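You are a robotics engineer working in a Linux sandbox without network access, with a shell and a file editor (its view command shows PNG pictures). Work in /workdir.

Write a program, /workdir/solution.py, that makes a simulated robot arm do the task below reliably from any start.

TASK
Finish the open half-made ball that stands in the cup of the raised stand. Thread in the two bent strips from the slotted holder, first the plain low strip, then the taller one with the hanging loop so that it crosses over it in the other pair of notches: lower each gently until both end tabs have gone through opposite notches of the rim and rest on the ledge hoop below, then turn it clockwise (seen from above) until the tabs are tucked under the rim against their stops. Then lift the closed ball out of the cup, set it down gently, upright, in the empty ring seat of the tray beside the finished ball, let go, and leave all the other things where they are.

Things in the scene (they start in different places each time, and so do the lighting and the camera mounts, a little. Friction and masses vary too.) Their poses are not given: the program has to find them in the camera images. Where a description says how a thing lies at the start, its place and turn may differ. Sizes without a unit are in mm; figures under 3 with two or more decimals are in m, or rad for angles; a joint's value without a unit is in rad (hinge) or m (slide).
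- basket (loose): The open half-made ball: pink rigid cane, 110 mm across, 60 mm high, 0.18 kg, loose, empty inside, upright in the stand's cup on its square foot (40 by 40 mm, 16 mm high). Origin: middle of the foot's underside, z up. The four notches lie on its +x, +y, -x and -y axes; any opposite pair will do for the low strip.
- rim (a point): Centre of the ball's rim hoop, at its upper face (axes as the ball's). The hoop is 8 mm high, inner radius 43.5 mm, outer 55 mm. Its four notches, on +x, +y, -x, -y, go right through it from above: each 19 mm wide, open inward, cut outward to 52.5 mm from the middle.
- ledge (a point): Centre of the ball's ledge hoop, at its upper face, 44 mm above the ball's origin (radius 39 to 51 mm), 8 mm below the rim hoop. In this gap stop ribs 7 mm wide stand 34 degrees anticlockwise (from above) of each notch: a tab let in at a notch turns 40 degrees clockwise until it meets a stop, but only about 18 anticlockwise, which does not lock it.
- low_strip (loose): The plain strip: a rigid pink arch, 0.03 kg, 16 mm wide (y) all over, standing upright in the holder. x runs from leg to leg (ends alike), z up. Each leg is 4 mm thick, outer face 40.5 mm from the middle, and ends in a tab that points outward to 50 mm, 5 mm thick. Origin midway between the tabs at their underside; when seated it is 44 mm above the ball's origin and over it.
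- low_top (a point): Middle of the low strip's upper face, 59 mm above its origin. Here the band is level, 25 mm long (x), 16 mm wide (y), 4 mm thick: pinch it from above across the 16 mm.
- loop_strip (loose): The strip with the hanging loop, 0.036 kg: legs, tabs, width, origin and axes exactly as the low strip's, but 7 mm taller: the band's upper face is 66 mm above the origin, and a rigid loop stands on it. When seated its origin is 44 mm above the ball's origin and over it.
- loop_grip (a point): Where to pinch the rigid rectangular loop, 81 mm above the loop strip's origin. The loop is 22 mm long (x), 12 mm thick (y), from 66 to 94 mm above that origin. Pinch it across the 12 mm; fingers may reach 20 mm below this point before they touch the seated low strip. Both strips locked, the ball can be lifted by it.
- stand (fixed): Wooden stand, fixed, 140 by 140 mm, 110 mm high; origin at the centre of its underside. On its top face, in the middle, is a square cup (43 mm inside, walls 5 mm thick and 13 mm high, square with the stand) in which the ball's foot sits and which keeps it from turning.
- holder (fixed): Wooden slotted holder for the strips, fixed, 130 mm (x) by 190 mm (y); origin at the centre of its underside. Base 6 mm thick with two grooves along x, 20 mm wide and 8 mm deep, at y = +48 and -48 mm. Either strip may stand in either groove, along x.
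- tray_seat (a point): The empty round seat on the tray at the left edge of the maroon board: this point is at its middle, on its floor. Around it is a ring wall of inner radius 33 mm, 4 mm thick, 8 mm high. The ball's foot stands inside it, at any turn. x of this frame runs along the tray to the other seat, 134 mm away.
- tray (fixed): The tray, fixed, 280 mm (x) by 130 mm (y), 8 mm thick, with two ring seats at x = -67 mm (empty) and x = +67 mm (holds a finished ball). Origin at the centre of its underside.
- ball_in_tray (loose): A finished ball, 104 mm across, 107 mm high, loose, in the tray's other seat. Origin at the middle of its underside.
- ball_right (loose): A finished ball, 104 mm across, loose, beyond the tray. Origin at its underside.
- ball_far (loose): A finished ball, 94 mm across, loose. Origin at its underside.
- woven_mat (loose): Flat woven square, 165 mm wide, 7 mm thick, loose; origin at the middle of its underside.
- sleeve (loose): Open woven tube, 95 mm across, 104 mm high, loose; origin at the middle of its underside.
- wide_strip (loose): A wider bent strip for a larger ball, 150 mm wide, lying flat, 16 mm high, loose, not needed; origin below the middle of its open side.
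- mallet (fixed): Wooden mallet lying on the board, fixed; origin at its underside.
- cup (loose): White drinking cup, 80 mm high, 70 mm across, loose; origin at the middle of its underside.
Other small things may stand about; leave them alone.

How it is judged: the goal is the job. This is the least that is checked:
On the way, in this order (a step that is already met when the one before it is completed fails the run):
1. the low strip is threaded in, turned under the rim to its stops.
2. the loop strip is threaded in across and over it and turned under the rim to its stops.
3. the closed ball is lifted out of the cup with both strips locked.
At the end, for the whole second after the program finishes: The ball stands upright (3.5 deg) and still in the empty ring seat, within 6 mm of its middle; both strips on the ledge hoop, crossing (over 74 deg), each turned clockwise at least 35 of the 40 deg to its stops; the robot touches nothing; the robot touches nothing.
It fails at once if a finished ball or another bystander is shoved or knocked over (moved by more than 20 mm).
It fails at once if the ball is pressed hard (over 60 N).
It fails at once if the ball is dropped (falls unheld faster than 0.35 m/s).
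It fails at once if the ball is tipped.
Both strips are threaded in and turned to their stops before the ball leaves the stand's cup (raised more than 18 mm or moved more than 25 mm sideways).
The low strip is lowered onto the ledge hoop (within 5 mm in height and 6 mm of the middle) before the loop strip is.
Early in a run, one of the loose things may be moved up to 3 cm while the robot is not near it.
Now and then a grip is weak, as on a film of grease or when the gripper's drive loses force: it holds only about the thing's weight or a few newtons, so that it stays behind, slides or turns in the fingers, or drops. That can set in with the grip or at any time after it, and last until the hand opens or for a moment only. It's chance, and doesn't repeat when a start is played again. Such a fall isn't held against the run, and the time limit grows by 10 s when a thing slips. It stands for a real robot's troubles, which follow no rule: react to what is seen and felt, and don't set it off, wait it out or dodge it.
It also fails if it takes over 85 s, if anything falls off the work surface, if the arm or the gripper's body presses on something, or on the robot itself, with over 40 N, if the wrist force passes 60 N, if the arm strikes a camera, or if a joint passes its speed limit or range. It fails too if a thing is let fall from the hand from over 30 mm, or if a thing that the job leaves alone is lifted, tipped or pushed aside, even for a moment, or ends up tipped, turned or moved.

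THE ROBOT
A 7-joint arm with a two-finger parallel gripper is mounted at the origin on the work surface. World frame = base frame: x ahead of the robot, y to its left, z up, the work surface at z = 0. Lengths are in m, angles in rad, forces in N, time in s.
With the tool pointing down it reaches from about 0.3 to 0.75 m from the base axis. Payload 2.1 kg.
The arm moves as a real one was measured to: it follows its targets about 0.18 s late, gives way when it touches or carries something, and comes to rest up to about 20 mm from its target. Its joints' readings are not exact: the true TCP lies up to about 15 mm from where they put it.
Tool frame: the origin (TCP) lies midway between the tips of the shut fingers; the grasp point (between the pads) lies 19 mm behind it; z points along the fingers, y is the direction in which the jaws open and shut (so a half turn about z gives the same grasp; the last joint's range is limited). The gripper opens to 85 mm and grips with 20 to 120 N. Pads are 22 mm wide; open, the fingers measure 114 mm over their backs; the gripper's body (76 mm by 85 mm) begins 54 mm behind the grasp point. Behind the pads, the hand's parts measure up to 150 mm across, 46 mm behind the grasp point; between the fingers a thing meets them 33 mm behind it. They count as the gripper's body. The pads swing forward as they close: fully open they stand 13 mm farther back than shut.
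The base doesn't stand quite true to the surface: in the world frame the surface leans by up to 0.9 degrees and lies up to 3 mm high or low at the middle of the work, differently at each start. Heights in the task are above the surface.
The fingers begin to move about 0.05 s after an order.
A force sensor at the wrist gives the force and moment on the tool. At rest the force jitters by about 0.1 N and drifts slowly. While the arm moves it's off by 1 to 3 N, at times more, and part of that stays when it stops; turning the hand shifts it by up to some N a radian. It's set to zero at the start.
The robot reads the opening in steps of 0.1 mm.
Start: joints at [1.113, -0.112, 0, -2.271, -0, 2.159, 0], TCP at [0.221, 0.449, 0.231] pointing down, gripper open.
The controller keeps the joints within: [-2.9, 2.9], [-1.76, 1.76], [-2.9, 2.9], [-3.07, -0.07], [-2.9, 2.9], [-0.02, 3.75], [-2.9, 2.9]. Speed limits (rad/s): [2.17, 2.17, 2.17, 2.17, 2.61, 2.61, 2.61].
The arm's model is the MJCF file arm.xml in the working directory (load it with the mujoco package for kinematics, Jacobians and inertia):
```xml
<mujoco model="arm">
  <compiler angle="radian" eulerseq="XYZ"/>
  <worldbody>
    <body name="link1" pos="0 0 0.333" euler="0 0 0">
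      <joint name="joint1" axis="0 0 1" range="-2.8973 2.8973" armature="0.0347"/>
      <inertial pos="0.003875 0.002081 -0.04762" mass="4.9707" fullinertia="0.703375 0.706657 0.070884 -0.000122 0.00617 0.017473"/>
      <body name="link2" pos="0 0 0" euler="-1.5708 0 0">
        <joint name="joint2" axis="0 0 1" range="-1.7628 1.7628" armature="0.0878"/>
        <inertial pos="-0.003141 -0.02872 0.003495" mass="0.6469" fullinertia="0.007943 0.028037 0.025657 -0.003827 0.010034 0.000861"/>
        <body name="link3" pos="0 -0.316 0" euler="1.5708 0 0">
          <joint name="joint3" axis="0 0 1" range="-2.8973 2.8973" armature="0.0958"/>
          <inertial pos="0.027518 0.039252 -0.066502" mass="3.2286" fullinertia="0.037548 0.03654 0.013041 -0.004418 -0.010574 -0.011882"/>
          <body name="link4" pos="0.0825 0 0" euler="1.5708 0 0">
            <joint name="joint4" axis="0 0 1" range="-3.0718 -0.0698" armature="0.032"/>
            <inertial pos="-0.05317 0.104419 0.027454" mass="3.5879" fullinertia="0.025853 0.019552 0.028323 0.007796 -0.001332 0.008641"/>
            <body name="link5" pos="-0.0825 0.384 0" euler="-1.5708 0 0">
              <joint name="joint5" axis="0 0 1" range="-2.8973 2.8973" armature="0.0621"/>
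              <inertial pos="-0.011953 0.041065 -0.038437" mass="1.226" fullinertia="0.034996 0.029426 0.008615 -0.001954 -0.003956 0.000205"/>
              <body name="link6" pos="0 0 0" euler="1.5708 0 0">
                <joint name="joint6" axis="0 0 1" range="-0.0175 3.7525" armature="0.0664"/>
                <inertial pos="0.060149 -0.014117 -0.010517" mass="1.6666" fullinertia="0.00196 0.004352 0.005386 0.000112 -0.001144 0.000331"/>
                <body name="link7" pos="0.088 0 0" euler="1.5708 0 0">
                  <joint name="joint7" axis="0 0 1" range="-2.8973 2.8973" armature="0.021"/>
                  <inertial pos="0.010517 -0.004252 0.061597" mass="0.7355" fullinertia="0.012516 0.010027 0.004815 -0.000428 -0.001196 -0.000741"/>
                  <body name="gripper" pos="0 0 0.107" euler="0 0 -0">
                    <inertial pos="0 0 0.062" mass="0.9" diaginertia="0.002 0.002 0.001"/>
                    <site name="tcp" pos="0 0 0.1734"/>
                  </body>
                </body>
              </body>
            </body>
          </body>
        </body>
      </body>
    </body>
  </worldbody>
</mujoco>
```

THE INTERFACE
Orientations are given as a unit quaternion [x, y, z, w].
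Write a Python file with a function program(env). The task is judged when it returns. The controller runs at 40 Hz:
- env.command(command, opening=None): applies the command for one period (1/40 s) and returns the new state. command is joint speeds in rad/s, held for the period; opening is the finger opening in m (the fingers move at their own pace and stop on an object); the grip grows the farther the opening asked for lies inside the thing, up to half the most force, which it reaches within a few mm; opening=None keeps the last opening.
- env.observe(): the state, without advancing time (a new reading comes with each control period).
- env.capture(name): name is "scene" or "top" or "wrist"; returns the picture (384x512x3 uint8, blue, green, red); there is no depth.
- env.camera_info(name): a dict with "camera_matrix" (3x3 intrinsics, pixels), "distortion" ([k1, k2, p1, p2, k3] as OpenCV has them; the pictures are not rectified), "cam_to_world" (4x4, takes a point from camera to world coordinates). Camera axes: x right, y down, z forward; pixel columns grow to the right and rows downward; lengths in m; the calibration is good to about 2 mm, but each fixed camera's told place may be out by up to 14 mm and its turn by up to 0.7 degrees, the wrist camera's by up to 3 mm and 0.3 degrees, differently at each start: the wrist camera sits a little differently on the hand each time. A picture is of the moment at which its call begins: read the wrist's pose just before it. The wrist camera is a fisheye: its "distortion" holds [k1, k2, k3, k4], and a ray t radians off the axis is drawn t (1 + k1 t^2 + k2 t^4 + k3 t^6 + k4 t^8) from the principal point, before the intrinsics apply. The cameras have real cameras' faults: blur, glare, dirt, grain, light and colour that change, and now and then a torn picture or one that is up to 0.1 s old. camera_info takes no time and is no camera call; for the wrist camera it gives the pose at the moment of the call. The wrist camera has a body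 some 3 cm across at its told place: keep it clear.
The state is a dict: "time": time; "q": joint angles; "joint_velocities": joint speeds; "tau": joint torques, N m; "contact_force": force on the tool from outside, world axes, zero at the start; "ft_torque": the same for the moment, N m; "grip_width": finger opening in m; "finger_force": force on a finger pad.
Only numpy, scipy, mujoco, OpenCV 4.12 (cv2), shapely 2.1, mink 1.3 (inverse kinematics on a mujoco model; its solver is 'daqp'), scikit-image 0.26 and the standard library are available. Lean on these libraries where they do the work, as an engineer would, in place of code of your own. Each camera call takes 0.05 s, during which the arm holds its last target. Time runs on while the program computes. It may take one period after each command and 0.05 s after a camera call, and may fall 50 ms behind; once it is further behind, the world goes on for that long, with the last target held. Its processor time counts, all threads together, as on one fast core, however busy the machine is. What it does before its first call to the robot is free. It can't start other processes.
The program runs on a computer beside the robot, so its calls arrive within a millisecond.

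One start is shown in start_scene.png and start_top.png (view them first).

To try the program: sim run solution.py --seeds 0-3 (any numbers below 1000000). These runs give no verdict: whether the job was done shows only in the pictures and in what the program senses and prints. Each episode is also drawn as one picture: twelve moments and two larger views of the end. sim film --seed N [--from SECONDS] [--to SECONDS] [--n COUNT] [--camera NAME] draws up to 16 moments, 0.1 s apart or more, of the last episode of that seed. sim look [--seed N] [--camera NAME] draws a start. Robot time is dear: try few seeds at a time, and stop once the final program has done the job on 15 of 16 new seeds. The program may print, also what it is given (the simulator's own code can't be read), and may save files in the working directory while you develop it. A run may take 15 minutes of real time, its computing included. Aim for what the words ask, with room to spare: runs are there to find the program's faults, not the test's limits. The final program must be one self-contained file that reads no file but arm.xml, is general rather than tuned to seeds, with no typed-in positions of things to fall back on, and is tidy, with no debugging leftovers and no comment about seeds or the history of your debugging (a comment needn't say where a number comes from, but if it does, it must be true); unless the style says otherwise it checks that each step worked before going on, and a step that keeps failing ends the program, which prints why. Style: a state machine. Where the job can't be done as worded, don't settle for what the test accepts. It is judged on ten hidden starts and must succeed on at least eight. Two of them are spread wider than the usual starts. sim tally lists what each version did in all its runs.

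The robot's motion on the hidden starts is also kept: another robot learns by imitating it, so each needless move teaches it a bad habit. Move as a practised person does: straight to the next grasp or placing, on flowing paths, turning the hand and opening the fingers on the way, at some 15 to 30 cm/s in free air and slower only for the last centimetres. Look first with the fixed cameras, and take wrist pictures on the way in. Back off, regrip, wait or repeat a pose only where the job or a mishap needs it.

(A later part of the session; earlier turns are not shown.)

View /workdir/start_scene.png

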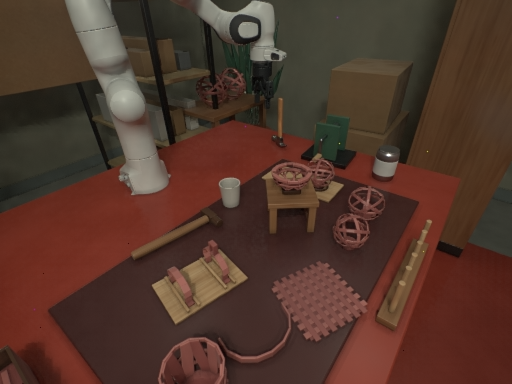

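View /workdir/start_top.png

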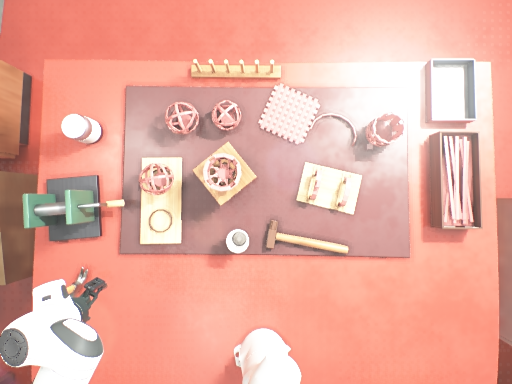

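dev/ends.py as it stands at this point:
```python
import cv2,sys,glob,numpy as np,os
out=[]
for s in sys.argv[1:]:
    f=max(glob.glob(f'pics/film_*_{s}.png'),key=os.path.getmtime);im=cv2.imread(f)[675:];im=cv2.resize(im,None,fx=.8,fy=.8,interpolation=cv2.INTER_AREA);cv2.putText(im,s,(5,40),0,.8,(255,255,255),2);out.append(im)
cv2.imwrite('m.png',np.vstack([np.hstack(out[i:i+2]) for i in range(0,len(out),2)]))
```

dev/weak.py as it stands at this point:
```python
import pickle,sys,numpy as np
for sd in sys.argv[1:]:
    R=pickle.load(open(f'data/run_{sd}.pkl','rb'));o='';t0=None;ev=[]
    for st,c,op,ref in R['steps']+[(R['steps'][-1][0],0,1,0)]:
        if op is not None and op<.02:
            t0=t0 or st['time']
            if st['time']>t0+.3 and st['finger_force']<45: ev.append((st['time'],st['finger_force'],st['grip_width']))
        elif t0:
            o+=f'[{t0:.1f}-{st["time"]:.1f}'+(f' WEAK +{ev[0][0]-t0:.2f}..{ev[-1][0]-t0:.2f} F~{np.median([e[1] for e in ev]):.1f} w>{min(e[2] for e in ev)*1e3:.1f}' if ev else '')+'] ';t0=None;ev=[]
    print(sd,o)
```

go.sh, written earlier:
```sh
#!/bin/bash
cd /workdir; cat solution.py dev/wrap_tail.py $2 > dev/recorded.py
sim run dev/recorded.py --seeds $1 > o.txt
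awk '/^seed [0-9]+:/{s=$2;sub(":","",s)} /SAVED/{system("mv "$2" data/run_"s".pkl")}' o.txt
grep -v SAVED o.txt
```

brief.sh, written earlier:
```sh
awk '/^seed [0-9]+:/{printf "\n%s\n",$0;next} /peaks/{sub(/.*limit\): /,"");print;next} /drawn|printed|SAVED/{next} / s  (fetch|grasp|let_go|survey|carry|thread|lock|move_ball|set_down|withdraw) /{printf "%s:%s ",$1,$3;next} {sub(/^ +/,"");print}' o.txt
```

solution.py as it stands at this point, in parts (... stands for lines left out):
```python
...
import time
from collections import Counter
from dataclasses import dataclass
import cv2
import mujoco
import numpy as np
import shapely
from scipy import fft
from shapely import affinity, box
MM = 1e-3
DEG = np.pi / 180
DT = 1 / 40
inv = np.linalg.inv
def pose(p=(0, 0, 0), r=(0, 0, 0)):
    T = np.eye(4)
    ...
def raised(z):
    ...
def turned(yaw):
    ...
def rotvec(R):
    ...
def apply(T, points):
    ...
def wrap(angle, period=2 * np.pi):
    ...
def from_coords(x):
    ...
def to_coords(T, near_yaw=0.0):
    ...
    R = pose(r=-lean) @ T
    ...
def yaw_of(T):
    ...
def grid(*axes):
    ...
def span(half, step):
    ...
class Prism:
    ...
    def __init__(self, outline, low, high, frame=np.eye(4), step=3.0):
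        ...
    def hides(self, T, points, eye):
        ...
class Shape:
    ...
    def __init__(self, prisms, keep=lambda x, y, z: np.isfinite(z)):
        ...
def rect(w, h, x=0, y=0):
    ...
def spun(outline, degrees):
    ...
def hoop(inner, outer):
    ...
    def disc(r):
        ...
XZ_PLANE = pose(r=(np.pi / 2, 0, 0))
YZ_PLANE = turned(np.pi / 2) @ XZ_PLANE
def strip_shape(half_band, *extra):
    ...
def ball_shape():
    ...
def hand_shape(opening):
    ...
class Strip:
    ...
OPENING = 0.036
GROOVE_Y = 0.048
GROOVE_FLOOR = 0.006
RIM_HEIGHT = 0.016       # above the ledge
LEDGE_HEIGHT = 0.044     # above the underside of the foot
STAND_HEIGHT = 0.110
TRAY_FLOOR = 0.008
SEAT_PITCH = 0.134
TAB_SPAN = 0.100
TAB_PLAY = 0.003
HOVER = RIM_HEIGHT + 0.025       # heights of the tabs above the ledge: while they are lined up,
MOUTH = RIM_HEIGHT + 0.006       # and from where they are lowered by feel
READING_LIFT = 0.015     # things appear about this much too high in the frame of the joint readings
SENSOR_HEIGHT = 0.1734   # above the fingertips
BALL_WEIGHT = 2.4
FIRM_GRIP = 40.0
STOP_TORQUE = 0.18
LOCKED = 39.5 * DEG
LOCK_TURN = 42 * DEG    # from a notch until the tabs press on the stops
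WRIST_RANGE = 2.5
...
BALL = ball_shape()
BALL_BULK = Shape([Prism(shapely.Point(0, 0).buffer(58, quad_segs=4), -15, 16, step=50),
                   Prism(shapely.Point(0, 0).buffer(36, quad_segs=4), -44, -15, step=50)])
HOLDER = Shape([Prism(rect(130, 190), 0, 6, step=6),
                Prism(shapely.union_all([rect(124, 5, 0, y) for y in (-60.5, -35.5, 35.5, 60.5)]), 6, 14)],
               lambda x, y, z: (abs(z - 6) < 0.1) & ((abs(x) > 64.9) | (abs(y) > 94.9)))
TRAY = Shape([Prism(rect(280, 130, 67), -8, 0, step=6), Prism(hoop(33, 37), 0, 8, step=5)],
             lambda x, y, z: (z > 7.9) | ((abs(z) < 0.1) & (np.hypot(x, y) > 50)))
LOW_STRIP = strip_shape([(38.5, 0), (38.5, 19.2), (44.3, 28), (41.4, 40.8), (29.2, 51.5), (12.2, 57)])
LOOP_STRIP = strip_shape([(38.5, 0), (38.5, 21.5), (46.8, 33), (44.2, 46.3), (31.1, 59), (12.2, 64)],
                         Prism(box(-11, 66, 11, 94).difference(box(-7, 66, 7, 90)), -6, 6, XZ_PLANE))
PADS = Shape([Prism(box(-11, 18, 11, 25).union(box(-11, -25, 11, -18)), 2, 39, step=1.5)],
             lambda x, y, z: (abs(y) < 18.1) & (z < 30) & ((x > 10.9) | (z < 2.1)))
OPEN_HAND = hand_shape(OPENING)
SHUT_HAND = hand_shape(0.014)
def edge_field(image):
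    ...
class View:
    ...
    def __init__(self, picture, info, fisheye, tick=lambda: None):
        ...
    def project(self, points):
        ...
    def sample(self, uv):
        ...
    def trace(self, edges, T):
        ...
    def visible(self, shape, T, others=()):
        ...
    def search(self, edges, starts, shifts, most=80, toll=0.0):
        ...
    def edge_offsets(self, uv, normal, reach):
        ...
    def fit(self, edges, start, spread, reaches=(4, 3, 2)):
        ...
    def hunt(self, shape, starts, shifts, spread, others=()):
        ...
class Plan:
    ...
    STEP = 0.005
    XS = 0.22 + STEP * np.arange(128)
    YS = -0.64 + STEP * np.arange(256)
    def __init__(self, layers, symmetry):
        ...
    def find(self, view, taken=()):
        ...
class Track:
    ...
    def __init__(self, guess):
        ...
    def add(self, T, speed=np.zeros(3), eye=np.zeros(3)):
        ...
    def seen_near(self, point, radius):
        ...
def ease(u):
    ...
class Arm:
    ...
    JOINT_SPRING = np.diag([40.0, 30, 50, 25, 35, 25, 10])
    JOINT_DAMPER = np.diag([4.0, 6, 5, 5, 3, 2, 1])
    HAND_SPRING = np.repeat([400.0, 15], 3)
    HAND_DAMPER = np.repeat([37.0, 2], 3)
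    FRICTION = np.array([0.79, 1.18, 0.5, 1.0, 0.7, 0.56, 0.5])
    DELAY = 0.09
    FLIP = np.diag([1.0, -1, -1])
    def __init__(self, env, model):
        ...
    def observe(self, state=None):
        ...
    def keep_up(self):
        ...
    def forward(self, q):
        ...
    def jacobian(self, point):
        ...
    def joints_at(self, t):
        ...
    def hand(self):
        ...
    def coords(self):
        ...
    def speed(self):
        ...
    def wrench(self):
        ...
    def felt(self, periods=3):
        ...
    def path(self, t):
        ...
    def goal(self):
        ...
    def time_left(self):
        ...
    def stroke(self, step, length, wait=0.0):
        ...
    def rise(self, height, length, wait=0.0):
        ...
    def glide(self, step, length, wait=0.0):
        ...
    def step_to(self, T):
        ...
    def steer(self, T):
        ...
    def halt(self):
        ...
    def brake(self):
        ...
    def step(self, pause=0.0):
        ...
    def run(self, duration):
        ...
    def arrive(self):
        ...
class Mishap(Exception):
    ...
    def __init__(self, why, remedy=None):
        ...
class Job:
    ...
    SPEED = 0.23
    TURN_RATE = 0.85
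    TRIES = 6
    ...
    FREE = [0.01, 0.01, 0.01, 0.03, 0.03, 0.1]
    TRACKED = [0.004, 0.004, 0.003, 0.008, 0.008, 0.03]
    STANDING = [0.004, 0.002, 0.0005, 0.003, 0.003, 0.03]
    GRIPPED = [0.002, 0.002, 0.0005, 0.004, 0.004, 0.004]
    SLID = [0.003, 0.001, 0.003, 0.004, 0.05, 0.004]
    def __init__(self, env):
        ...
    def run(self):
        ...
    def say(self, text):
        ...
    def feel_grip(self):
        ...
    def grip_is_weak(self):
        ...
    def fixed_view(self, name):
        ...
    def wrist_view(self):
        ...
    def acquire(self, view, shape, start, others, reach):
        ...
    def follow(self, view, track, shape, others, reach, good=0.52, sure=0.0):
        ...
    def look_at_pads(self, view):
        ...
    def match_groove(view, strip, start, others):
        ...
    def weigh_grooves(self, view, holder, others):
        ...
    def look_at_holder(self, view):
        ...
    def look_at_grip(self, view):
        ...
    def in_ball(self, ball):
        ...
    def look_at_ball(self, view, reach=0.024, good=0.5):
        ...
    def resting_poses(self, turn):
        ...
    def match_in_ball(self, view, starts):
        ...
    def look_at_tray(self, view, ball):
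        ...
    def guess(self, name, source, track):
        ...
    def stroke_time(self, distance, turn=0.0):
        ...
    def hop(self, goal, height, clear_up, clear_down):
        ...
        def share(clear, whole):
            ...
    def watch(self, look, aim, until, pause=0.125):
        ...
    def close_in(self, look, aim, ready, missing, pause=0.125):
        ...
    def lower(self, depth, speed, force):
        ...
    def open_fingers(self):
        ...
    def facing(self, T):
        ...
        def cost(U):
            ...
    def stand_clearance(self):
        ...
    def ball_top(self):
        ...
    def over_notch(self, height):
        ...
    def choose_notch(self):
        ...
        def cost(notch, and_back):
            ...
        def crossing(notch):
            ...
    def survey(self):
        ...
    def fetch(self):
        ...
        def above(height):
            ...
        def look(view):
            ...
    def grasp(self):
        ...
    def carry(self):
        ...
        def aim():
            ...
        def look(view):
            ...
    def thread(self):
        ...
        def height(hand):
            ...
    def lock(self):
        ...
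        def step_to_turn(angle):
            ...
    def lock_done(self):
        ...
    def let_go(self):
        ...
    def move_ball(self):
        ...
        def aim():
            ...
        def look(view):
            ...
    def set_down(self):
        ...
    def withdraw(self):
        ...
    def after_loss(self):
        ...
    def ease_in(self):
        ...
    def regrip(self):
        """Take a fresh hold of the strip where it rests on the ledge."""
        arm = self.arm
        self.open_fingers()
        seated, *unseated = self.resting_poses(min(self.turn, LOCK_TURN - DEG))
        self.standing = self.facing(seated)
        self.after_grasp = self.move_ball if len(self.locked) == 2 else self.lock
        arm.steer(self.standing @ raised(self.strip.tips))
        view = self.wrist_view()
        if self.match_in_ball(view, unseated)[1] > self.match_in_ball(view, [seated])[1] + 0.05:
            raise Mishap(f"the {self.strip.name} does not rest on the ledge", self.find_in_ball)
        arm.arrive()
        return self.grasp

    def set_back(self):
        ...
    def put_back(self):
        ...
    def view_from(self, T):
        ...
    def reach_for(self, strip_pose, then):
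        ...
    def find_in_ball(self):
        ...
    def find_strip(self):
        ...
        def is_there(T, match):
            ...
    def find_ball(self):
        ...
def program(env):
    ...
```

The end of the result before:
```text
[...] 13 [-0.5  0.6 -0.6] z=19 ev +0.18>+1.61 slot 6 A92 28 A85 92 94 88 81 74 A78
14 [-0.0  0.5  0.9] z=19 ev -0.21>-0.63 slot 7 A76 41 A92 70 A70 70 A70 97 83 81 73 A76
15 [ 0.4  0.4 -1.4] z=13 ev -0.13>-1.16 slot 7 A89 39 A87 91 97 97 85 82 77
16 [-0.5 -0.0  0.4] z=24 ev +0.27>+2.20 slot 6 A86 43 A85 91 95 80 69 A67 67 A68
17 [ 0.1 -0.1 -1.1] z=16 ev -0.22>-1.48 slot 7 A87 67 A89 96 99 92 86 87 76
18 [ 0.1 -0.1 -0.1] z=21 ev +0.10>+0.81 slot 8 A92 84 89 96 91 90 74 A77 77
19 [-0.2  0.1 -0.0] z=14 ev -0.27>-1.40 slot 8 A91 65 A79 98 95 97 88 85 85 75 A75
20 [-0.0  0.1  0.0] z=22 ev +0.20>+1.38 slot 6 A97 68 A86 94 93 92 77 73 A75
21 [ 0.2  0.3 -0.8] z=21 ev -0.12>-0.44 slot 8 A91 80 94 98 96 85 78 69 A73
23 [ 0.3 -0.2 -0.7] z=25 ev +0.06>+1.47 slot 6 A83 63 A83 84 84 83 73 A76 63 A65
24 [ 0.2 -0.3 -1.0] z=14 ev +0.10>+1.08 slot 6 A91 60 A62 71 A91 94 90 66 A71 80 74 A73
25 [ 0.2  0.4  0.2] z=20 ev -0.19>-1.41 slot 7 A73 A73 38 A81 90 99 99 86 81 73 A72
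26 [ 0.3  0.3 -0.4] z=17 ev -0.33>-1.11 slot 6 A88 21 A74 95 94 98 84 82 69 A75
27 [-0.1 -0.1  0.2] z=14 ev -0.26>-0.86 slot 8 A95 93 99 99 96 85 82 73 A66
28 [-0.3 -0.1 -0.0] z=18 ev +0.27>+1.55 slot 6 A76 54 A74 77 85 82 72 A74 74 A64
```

```bash
cd /workdir && sed -i 's/self.match_in_ball(view, \[seated\])\[1\] + 0.05/self.match_in_ball(view, [seated])[1] + 0.1/' solution.py && awk 'length>120' solution.py; grep -n "#" solution.py | grep -v "# ----"; sim run solution.py --seeds 116-123 > o.txt; sh dev/brief.sh; python dev/ends.py 116 117 118 119 120 121 122 123
```

View /workdir/m.png

```text
103:        # One row per edge sample: point, direction, and the normals of the two faces that meet.
175:    top: float       # height of its highest point above its origin
176:    tips: float      # height of the fingertips above its origin when it is held
177:    width: float     # thickness between the pads
178:    home: np.ndarray = None      # its place in the holder's frame
184:RIM_HEIGHT = 0.016       # above the ledge
185:LEDGE_HEIGHT = 0.044     # above the underside of the foot
191:HOVER = RIM_HEIGHT + 0.025       # heights of the tabs above the ledge: while they are lined up,
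192:MOUTH = RIM_HEIGHT + 0.006       # and from where they are lowered by feel
193:READING_LIFT = 0.015     # things appear about this much too high in the frame of the joint readings
194:SENSOR_HEIGHT = 0.1734   # above the fingertips
199:LOCK_TURN = 42 * DEG    # from a notch until the tabs press on the stops
202:# The ball's frame lies on its ledge, the tray's on the empty seat's floor.
576:        # The three big joints also make up for the position error that the others leave.
587:        # The load estimate must not grow against something that is in the way.
635:    # How well a pose is known before a fit: shifts along, and turns about, the thing's own axes.
651:        self.strip = self.low        # the strip in work
652:        self.layout = {}             # rough poses from the top camera
653:        self.holder = self.ball = self.tray = None      # tracks in the world
654:        self.slot = None             # track of the strip on the holder
655:        self.grip = self.hanging = None                 # tracks of the strip and of the ball in the hand
656:        self.grasped = None          # where the strip sat in the hand when it was taken
657:        self.standing = None         # pose of the strip that the fingers are about to close on
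658:        self.lifted_from = None      # height of the hand before it lifted the ball
659:        self.after_grasp = None      # the state that follows that grasp
661:        self.touch = np.zeros(6)     # force and moment that ended the last lowering
662:        self.shifted = 0             # pictures that showed the strip well away from where it was taken
663:        self.turn = 0.0              # how far the strip in work has been turned from its notches
664:        self.notch = 0.0             # yaw of the notches in use, in the ball's frame
665:        self.locked = []             # (strip, yaw in the ball's frame)
666:        self.evidence = 0.0          # positive if the low strip stands in the holder's +y groove
667:        self.mount = np.eye(4)       # correction of the wrist camera's place on the hand
779:        # A corner alone does not tell the holder's place.
902:        # Slowing down from a quick stroke disturbs the sensor for a while.
1018:        # The pads centre the strip and square it with themselves; they leave its pitch as it was.
1085:        # The first strip also takes up the ball's play in the cup.
1097:        arm.stroke([0, 0, 0, 0, 0, 0.7 * DEG], 0.15, -0.05)       # takes the strain off the cup

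seed 116: ran (24.93 s, 0.16 s of it while the program computed)
{'wrist_N': 5.13, 'joint_speed': 0.67}
0.0:survey 0.2:fetch 4.8:grasp 5.1:carry 7.8:thread 8.8:lock 10.8 s  turned 43.2 deg
10.8:let_go 10.9:fetch 13.4:grasp 13.7:carry 16.3:thread 17.3:lock 18.9 s  turned 42.4 deg
18.9:move_ball 21.2:set_down 22.6:withdraw 23.6 s  the ball is 1.0 mm from the seat's middle and leans 0.9 deg
23.6 s  done

seed 117: ran (24.65 s, 0.12 s of it while the program computed)
{'wrist_N': 4.45, 'joint_speed': 0.44}
0.0:survey 0.2:fetch 4.4:grasp 4.7:carry 7.6:thread 8.6:lock 10.6 s  turned 42.8 deg
10.6:let_go 10.7:fetch 13.1:grasp 13.4:carry 15.9:thread 16.9:lock 18.5 s  turned 42.3 deg
18.5:move_ball 20.9:set_down 22.3:withdraw 23.4 s  the ball is 1.1 mm from the seat's middle and leans 0.9 deg
23.4 s  done

seed 118: ran (24.72 s, 0.07 s of it while the program computed)
{'wrist_N': 4.19, 'joint_speed': 0.51}
0.0:survey 0.1:fetch 4.7:grasp 5.0:carry 7.3:thread 8.3:lock 10.2 s  turned 42.8 deg
10.2:let_go 10.4:fetch 12.7:grasp 13.0:carry 15.3:thread 16.4:lock 18.0 s  turned 42.4 deg
18.0:move_ball 20.9:set_down 22.4:withdraw 23.4 s  the ball is 1.8 mm from the seat's middle and leans 0.8 deg
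23.4 s  done

seed 119: ran (33.0 s, 0.07 s of it while the program computed)
{'wrist_N': 22.1, 'joint_speed': 0.43}
0.0:survey 0.1:fetch 4.5:grasp 4.8:carry 8.1:thread 8.5 s  mishap: the low strip caught on the rim
8.5 s  ease_in (low strip)
8.9:thread 9.2 s  mishap: the low strip caught on the rim
9.2 s  ease_in (low strip)
9.7:thread 10.0 s  mishap: the low strip caught on the rim
10.0 s  put_back (low strip)
14.2:fetch 15.9:grasp 15.9 s  mishap: a finger has come down on the low strip
15.9 s  after_loss (low strip)
16.0 s  find_strip (low strip)
18.9:grasp 18.9 s  mishap: a finger has come down on the low strip
18.9 s  after_loss (low strip)
19.1 s  find_strip (low strip)
22.1:grasp 22.1 s  mishap: a finger has come down on the low strip
22.1 s  after_loss (low strip)
22.2 s  find_strip (low strip)
25.1:grasp 25.1 s  mishap: a finger has come down on the low strip
25.1 s  after_loss (low strip)
25.3 s  find_strip (low strip)
28.2:grasp 28.2 s  mishap: a finger has come down on the low strip
28.2 s  after_loss (low strip)
28.4 s  find_strip (low strip)
31.3:grasp 31.3 s  mishap: a finger has come down on the low strip
31.7 s  giving up: a finger has come down on the low strip

seed 120: ran (23.65 s, 0.05 s of it while the program computed)
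{'wrist_N': 4.38, 'joint_speed': 0.63}
0.0:survey 0.1:fetch 4.4:grasp 4.7:carry 7.1:thread 8.1:lock 10.0 s  turned 43.3 deg
10.0:let_go 10.2:fetch 12.7:grasp 13.0:carry 15.5:thread 16.4:lock 17.9 s  turned 42.4 deg
17.9:move_ball 19.9:set_down 21.3:withdraw 22.4 s  the ball is 1.2 mm from the seat's middle and leans 1.0 deg
22.4 s  done

seed 121: ran (27.99 s, 0.12 s of it while the program computed)
{'wrist_N': 7.36, 'joint_speed': 0.66}
0.0:survey 0.1:fetch 4.5:grasp 4.8:carry 7.1:thread 8.1:lock 10.1 s  turned 43.6 deg
10.1:let_go 10.3:fetch 13.1:grasp 13.4:carry 16.1:thread 17.1:lock 17.7 s  turned 7.6 deg
17.7 s  mishap: the loop strip may not have reached its stops
17.7 s  find_in_ball (loop strip)
19.5 s  the loop strip stands 1 mm above the ledge, turned 10.8 deg
20.4:grasp 20.7:lock 22.3 s  turned 42.8 deg
22.3:move_ball 24.3:set_down 25.6:withdraw 26.7 s  the ball is 1.8 mm from the seat's middle and leans 0.1 deg
26.7 s  done

seed 122: ran (23.73 s, 0.11 s of it while the program computed)
{'wrist_N': 4.18, 'joint_speed': 0.43}
0.0:survey 0.1:fetch 4.1:grasp 4.4:carry 7.0:thread 8.0:lock 10.0 s  turned 43.0 deg
10.0:let_go 10.2:fetch 12.8:grasp 13.1:carry 15.6:thread 16.7:lock 18.3 s  turned 42.6 deg
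18.3:move_ball 20.1:set_down 21.4:withdraw 22.4 s  the ball is 1.6 mm from the seat's middle and leans 0.4 deg
22.4 s  done

seed 123: ran (25.7 s)
{'wrist_N': 4.97, 'joint_speed': 0.53}
0.0:survey 0.1:fetch 4.9:grasp 5.2:carry 8.0:thread 9.1:lock 10.9 s  turned 42.6 deg
10.9:let_go 11.1:fetch 13.7:grasp 14.0:carry 17.1:thread 18.1:lock 19.7 s  turned 42.3 deg
19.7:move_ball 22.0:set_down 23.3:withdraw 24.4 s  the ball is 0.9 mm from the seat's middle and leans 0.4 deg
24.4 s  done
8 run
```

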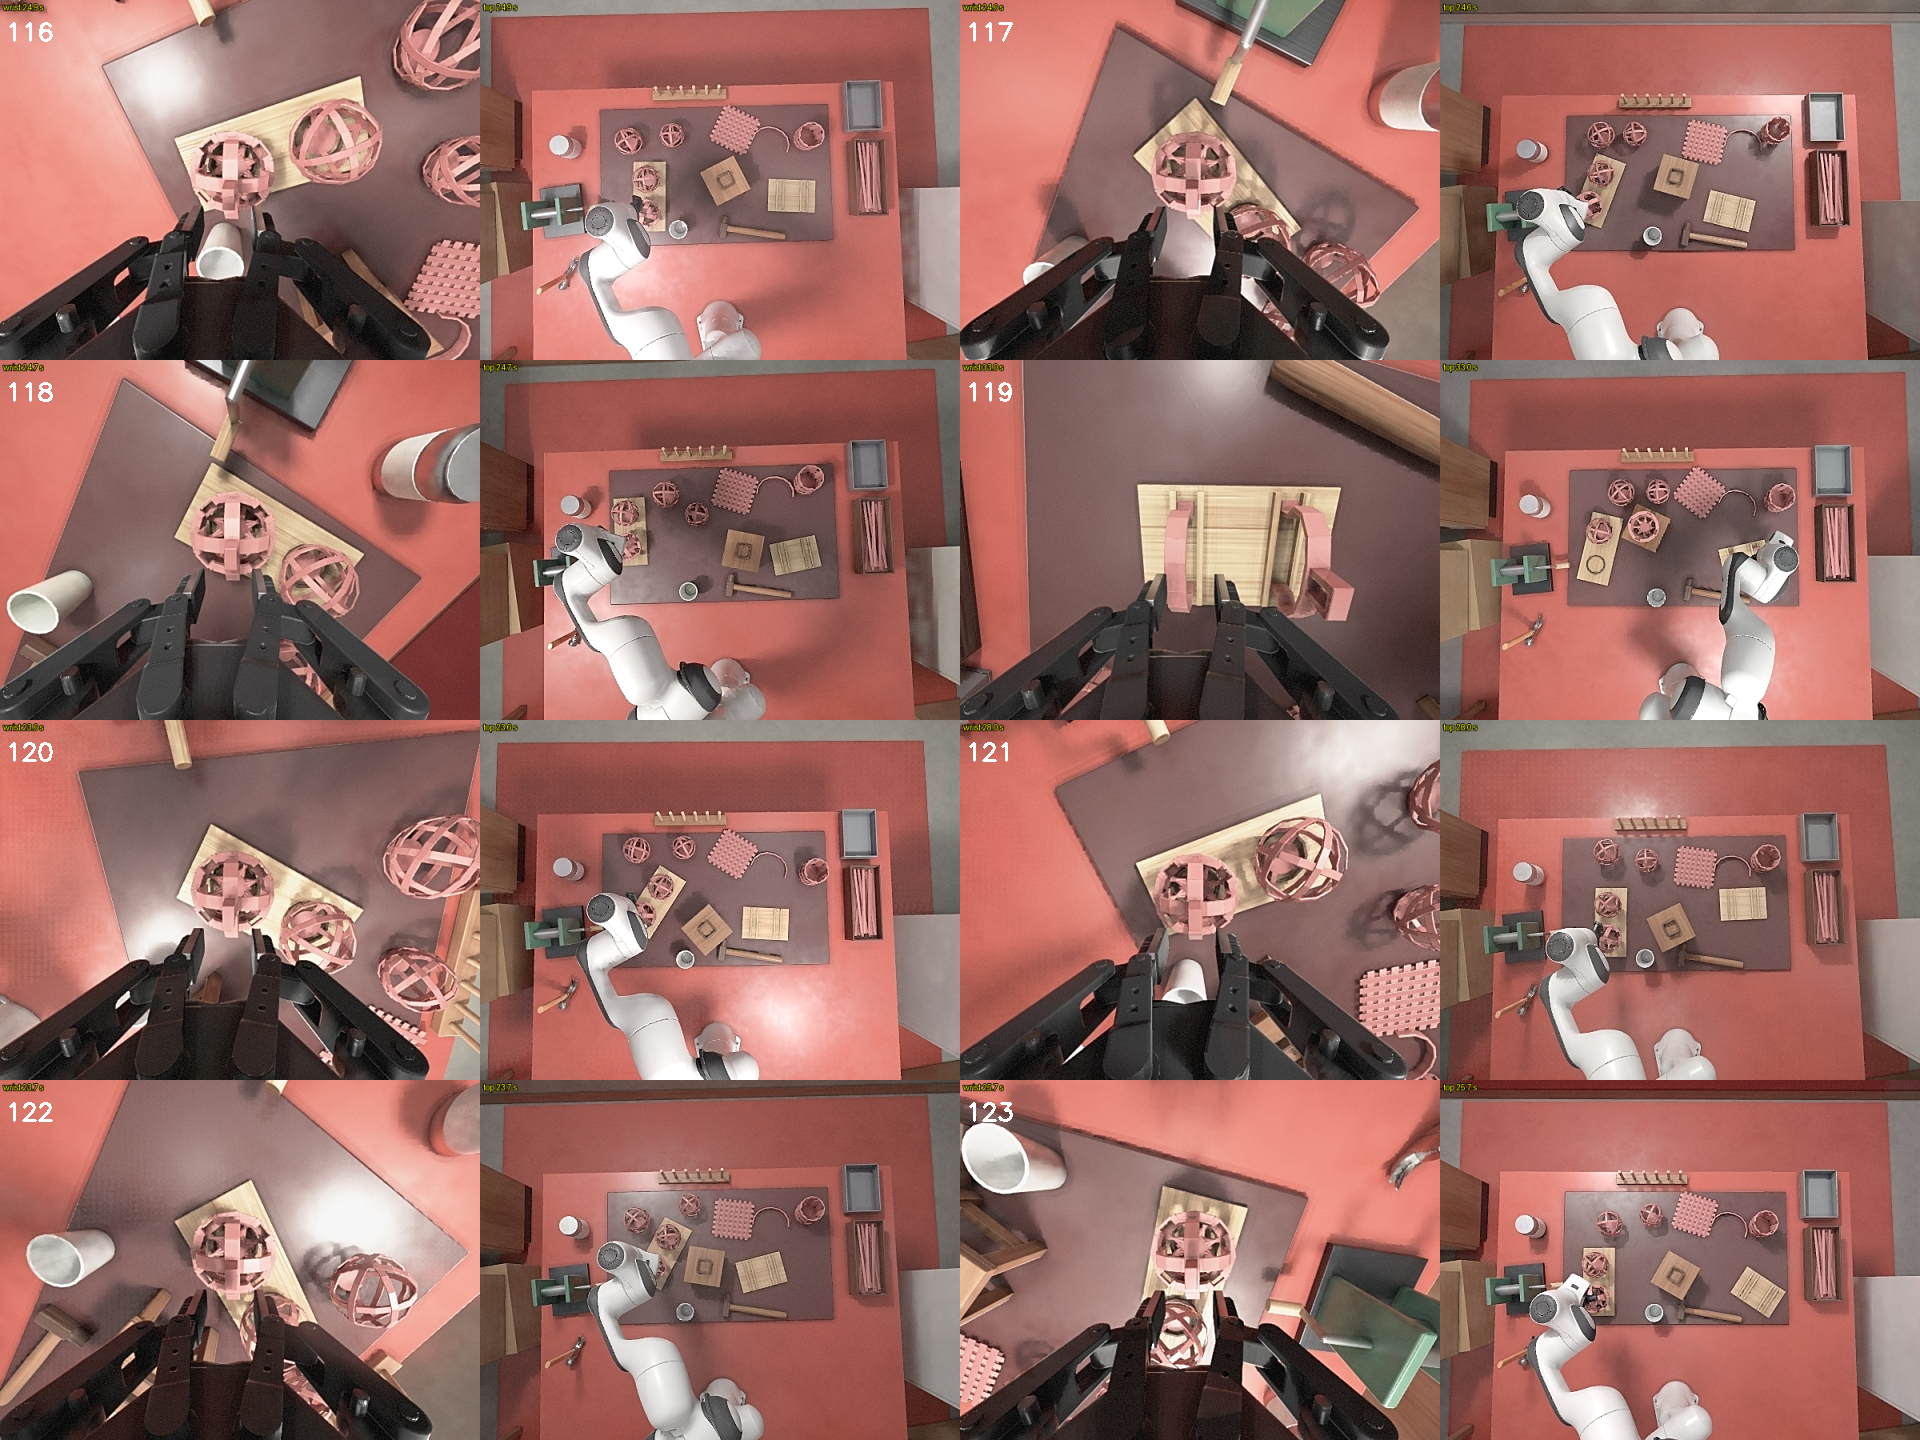

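```bash
cd /workdir && sim film --seed 119 --from 4.4 --to 16 --n 16 --camera wrist; cp $(ls -t pics/part_*_119.png | head -1) m.png; cat > dev/f.py <<'E'
Job.put_back=lambda s:None
Job.let_go=(lambda f:lambda s:f(s))(Job.let_go)
Job.move_ball=lambda s:None
E
dev/go.sh 119,121 dev/f.py >/dev/null; sh dev/brief.sh; python dev/weak.py 119 121; python dev/show.py 119 f 0 9
```

View /workdir/m.png

```text
picture: /workdir/pics/part_3_119.png

seed 119: ran (21.82 s, 0.05 s of it while the program computed)
{'wrist_N': 3.53, 'joint_speed': 0.48}
0.0:survey 0.1:fetch 4.5:grasp 4.8:carry 7.8:thread 9.2 s  mishap: the grip on the low strip is too weak to turn it
9.2 s  regrip (low strip)
9.8:grasp 10.1:lock 12.0 s  turned 42.6 deg
12.0 s  <lambda> (low strip)
12.1:fetch 14.9:grasp 15.2:carry 18.0:thread 19.0:lock 20.5 s  turned 40.8 deg
20.5 s  <lambda> (loop strip)
20.5 s  done

seed 121: ran (20.36 s, 0.13 s of it while the program computed)
{'wrist_N': 5.07, 'joint_speed': 0.66}
0.0:survey 0.2:fetch 4.7:grasp 5.0:carry 7.4:thread 8.5:lock 10.4 s  turned 43.1 deg
10.4 s  <lambda> (low strip)
10.6:fetch 13.3:grasp 13.6:carry 16.4:thread 17.4:lock 19.1 s  turned 42.8 deg
19.1 s  <lambda> (loop strip)
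19.1 s  done
2 run
119 [4.6-9.2 WEAK +0.45..4.60 F~8.3 w>15.4] [9.9-12.0] [14.9-20.5] 
121 [4.7-10.5] [13.3-19.1] 
0.10 survey         n=103 m=0.82 [ 460.7  -258.65   -2.36   -2.72    2.56   13.68] hand [221. 448. 229.]
0.57 look_at_pads   n= 68 m=0.73 [-0.58  1.34 -0.14 -0.   -0.    0.  ] hand [223. 443. 226.]
0.85 look_at_pads   n= 68 m=0.89 [ 5.5  -0.31 -1.12  0.    0.   -0.  ] hand [233. 416. 228.]
1.12 look_at_pads   n= 68 m=0.96 [ 5.95 -0.11 -1.73  0.    0.   -0.  ] hand [252. 362. 229.]
1.40 look_at_pads   n= 68 m=0.95 [ 6.22 -0.12 -1.72  0.    0.   -0.  ] hand [280. 287. 228.]
1.68 look_at_pads   n= 68 m=0.93 [ 6.65  0.   -2.17 -0.    0.   -0.  ] hand [309. 205. 229.]
2.50 acquire        n= 79 m=0.96 [ 494.66 -253.35   25.58   -0.49    0.77   12.14] hand [401. -40. 228.]
2.50 look_at_holder n=102 m=0.50 [ 502.17 -299.81   31.79   -0.52    0.75   10.65] hand [401. -40. 228.]
2.77 follow         n=101 m=0.99 [ 495.74 -256.81   22.1    -0.46   -0.28   12.18] hand [ 430. -122.  229.]
2.77 look_at_holder n=194 m=0.41 [ 503.42 -305.52   28.39   -0.41   -0.28   13.78] hand [ 430. -122.  229.]
3.05 follow         n=105 m=0.99 [ 496.12 -259.43   19.52   -0.32   -0.16   12.34] hand [ 463. -203.  233.]
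3.05 look_at_holder n=143 m=0.60 [ 503.54 -306.57   25.64   -0.24   -0.14   12.73] hand [ 463. -203.  233.]
3.33 follow         n=105 m=0.99 [ 495.76 -260.28   17.54   -0.29   -0.28   12.35] hand [ 490. -269.  223.]
3.33 look_at_holder n=119 m=0.63 [ 503.37 -307.57   23.59   -0.29   -0.29   12.39] hand [ 490. -269.  223.]
3.60 follow         n= 94 m=0.90 [ 495.56 -259.78   16.1    -0.44   -1.     12.33] hand [ 502. -300.  161.]
3.60 look_at_holder n=103 m=0.70 [ 503.81 -307.24   22.72   -0.49   -0.98   12.37] hand [ 502. -300.  161.]
3.73 follow         n= 91 m=0.88 [ 495.4  -259.53   16.26   -0.51   -1.36   12.33] hand [ 504. -305.  132.]
3.73 look_at_holder n= 96 m=0.68 [ 503.72 -307.26   23.18   -0.51   -1.31   12.25] hand [ 504. -305.  132.]
3.92 follow         n= 90 m=0.83 [ 495.04 -259.29   15.71   -0.48   -1.15   12.34] hand [ 504. -307.  111.]
3.92 look_at_holder n= 96 m=0.67 [ 503.34 -306.19   22.48   -0.49   -1.12   13.6 ] hand [ 504. -307.  111.]
4.12 follow         n= 84 m=0.76 [ 494.93 -259.04   15.85   -0.61   -1.26   12.36] hand [ 504. -307.   95.]
4.12 look_at_holder n= 96 m=0.78 [ 503.62 -306.94   22.6    -0.58   -1.31   12.3 ] hand [ 504. -307.   95.]
5.15 look_at_grip   n= 71 m=0.60 [ -0.57   0.06 -42.97   0.05  -0.02  -0.13] hand [ 503. -306.   80.]
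5.35 look_at_grip   n= 71 m=0.57 [ -0.71   0.57 -42.93   0.06  -0.02  -0.02] hand [ 502. -304.  126.]
5.55 look_at_grip   n= 71 m=0.38 [ -1.04   0.03 -42.66   0.13   0.05  -0.12] hand [ 505. -290.  178.]
5.75 look_at_grip   n= 71 m=0.45 [ -1.05   0.49 -42.62   0.1    0.08  -0.07] hand [ 516. -252.  228.]
5.95 look_at_grip   n= 71 m=0.40 [ -1.01  -0.11 -42.76   0.1    0.08  -0.12] hand [ 530. -198.  260.]
6.15 look_at_grip   n= 71 m=0.37 [ -1.05  -0.15 -42.77   0.08   0.09  -0.07] hand [ 546. -141.  264.]
6.35 look_at_grip   n= 71 m=0.40 [ -0.97  -0.18 -42.65   0.1    0.03  -0.1 ] hand [561. -83. 263.]
6.55 look_at_grip   n= 71 m=0.46 [ -0.75  -0.34 -42.85   0.07   0.02  -0.08] hand [576. -26. 263.]
6.75 look_at_grip   n= 71 m=0.34 [ -1.13   0.63 -42.7    0.07   0.07  -0.13] hand [592.  32. 264.]
6.95 look_at_grip   n= 71 m=0.42 [ -1.25   0.52 -42.86   0.09   0.09  -0.05] hand [606.  85. 264.]
6.95 acquire        n=110 m=0.73 [618.04 134.38 174.11  -1.04  -2.07 -25.1 ] hand [606.  85. 264.]
7.15 look_at_grip   n= 71 m=0.41 [ -1.09   0.44 -42.96   0.06   0.1   -0.07] hand [616. 120. 261.]
7.15 follow         n=182 m=0.84 [617.57 135.67 173.01   0.33  -1.74 -25.16] hand [616. 120. 261.]
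7.28 look_at_grip   n= 71 m=0.43 [ -0.93   0.45 -42.99   0.04   0.08  -0.02] hand [618. 130. 258.]
7.28 follow         n=205 m=0.88 [617.32 135.8  173.24   0.31  -1.77 -25.2 ] hand [618. 130. 258.]
7.45 look_at_grip   n= 71 m=0.49 [ -1.07   0.41 -42.9    0.06   0.03  -0.07] hand [619. 135. 256.]
7.45 follow         n=212 m=0.91 [617.07 135.89 173.38  -0.06  -1.4  -25.12] hand [619. 135. 256.]
7.62 look_at_grip   n= 71 m=0.48 [ -1.04   0.44 -42.89   0.1    0.02  -0.11] hand [618. 137. 252.]
7.62 follow         n=211 m=0.92 [617.01 135.95 173.54   0.01  -1.5  -25.28] hand [618. 137. 252.]
```

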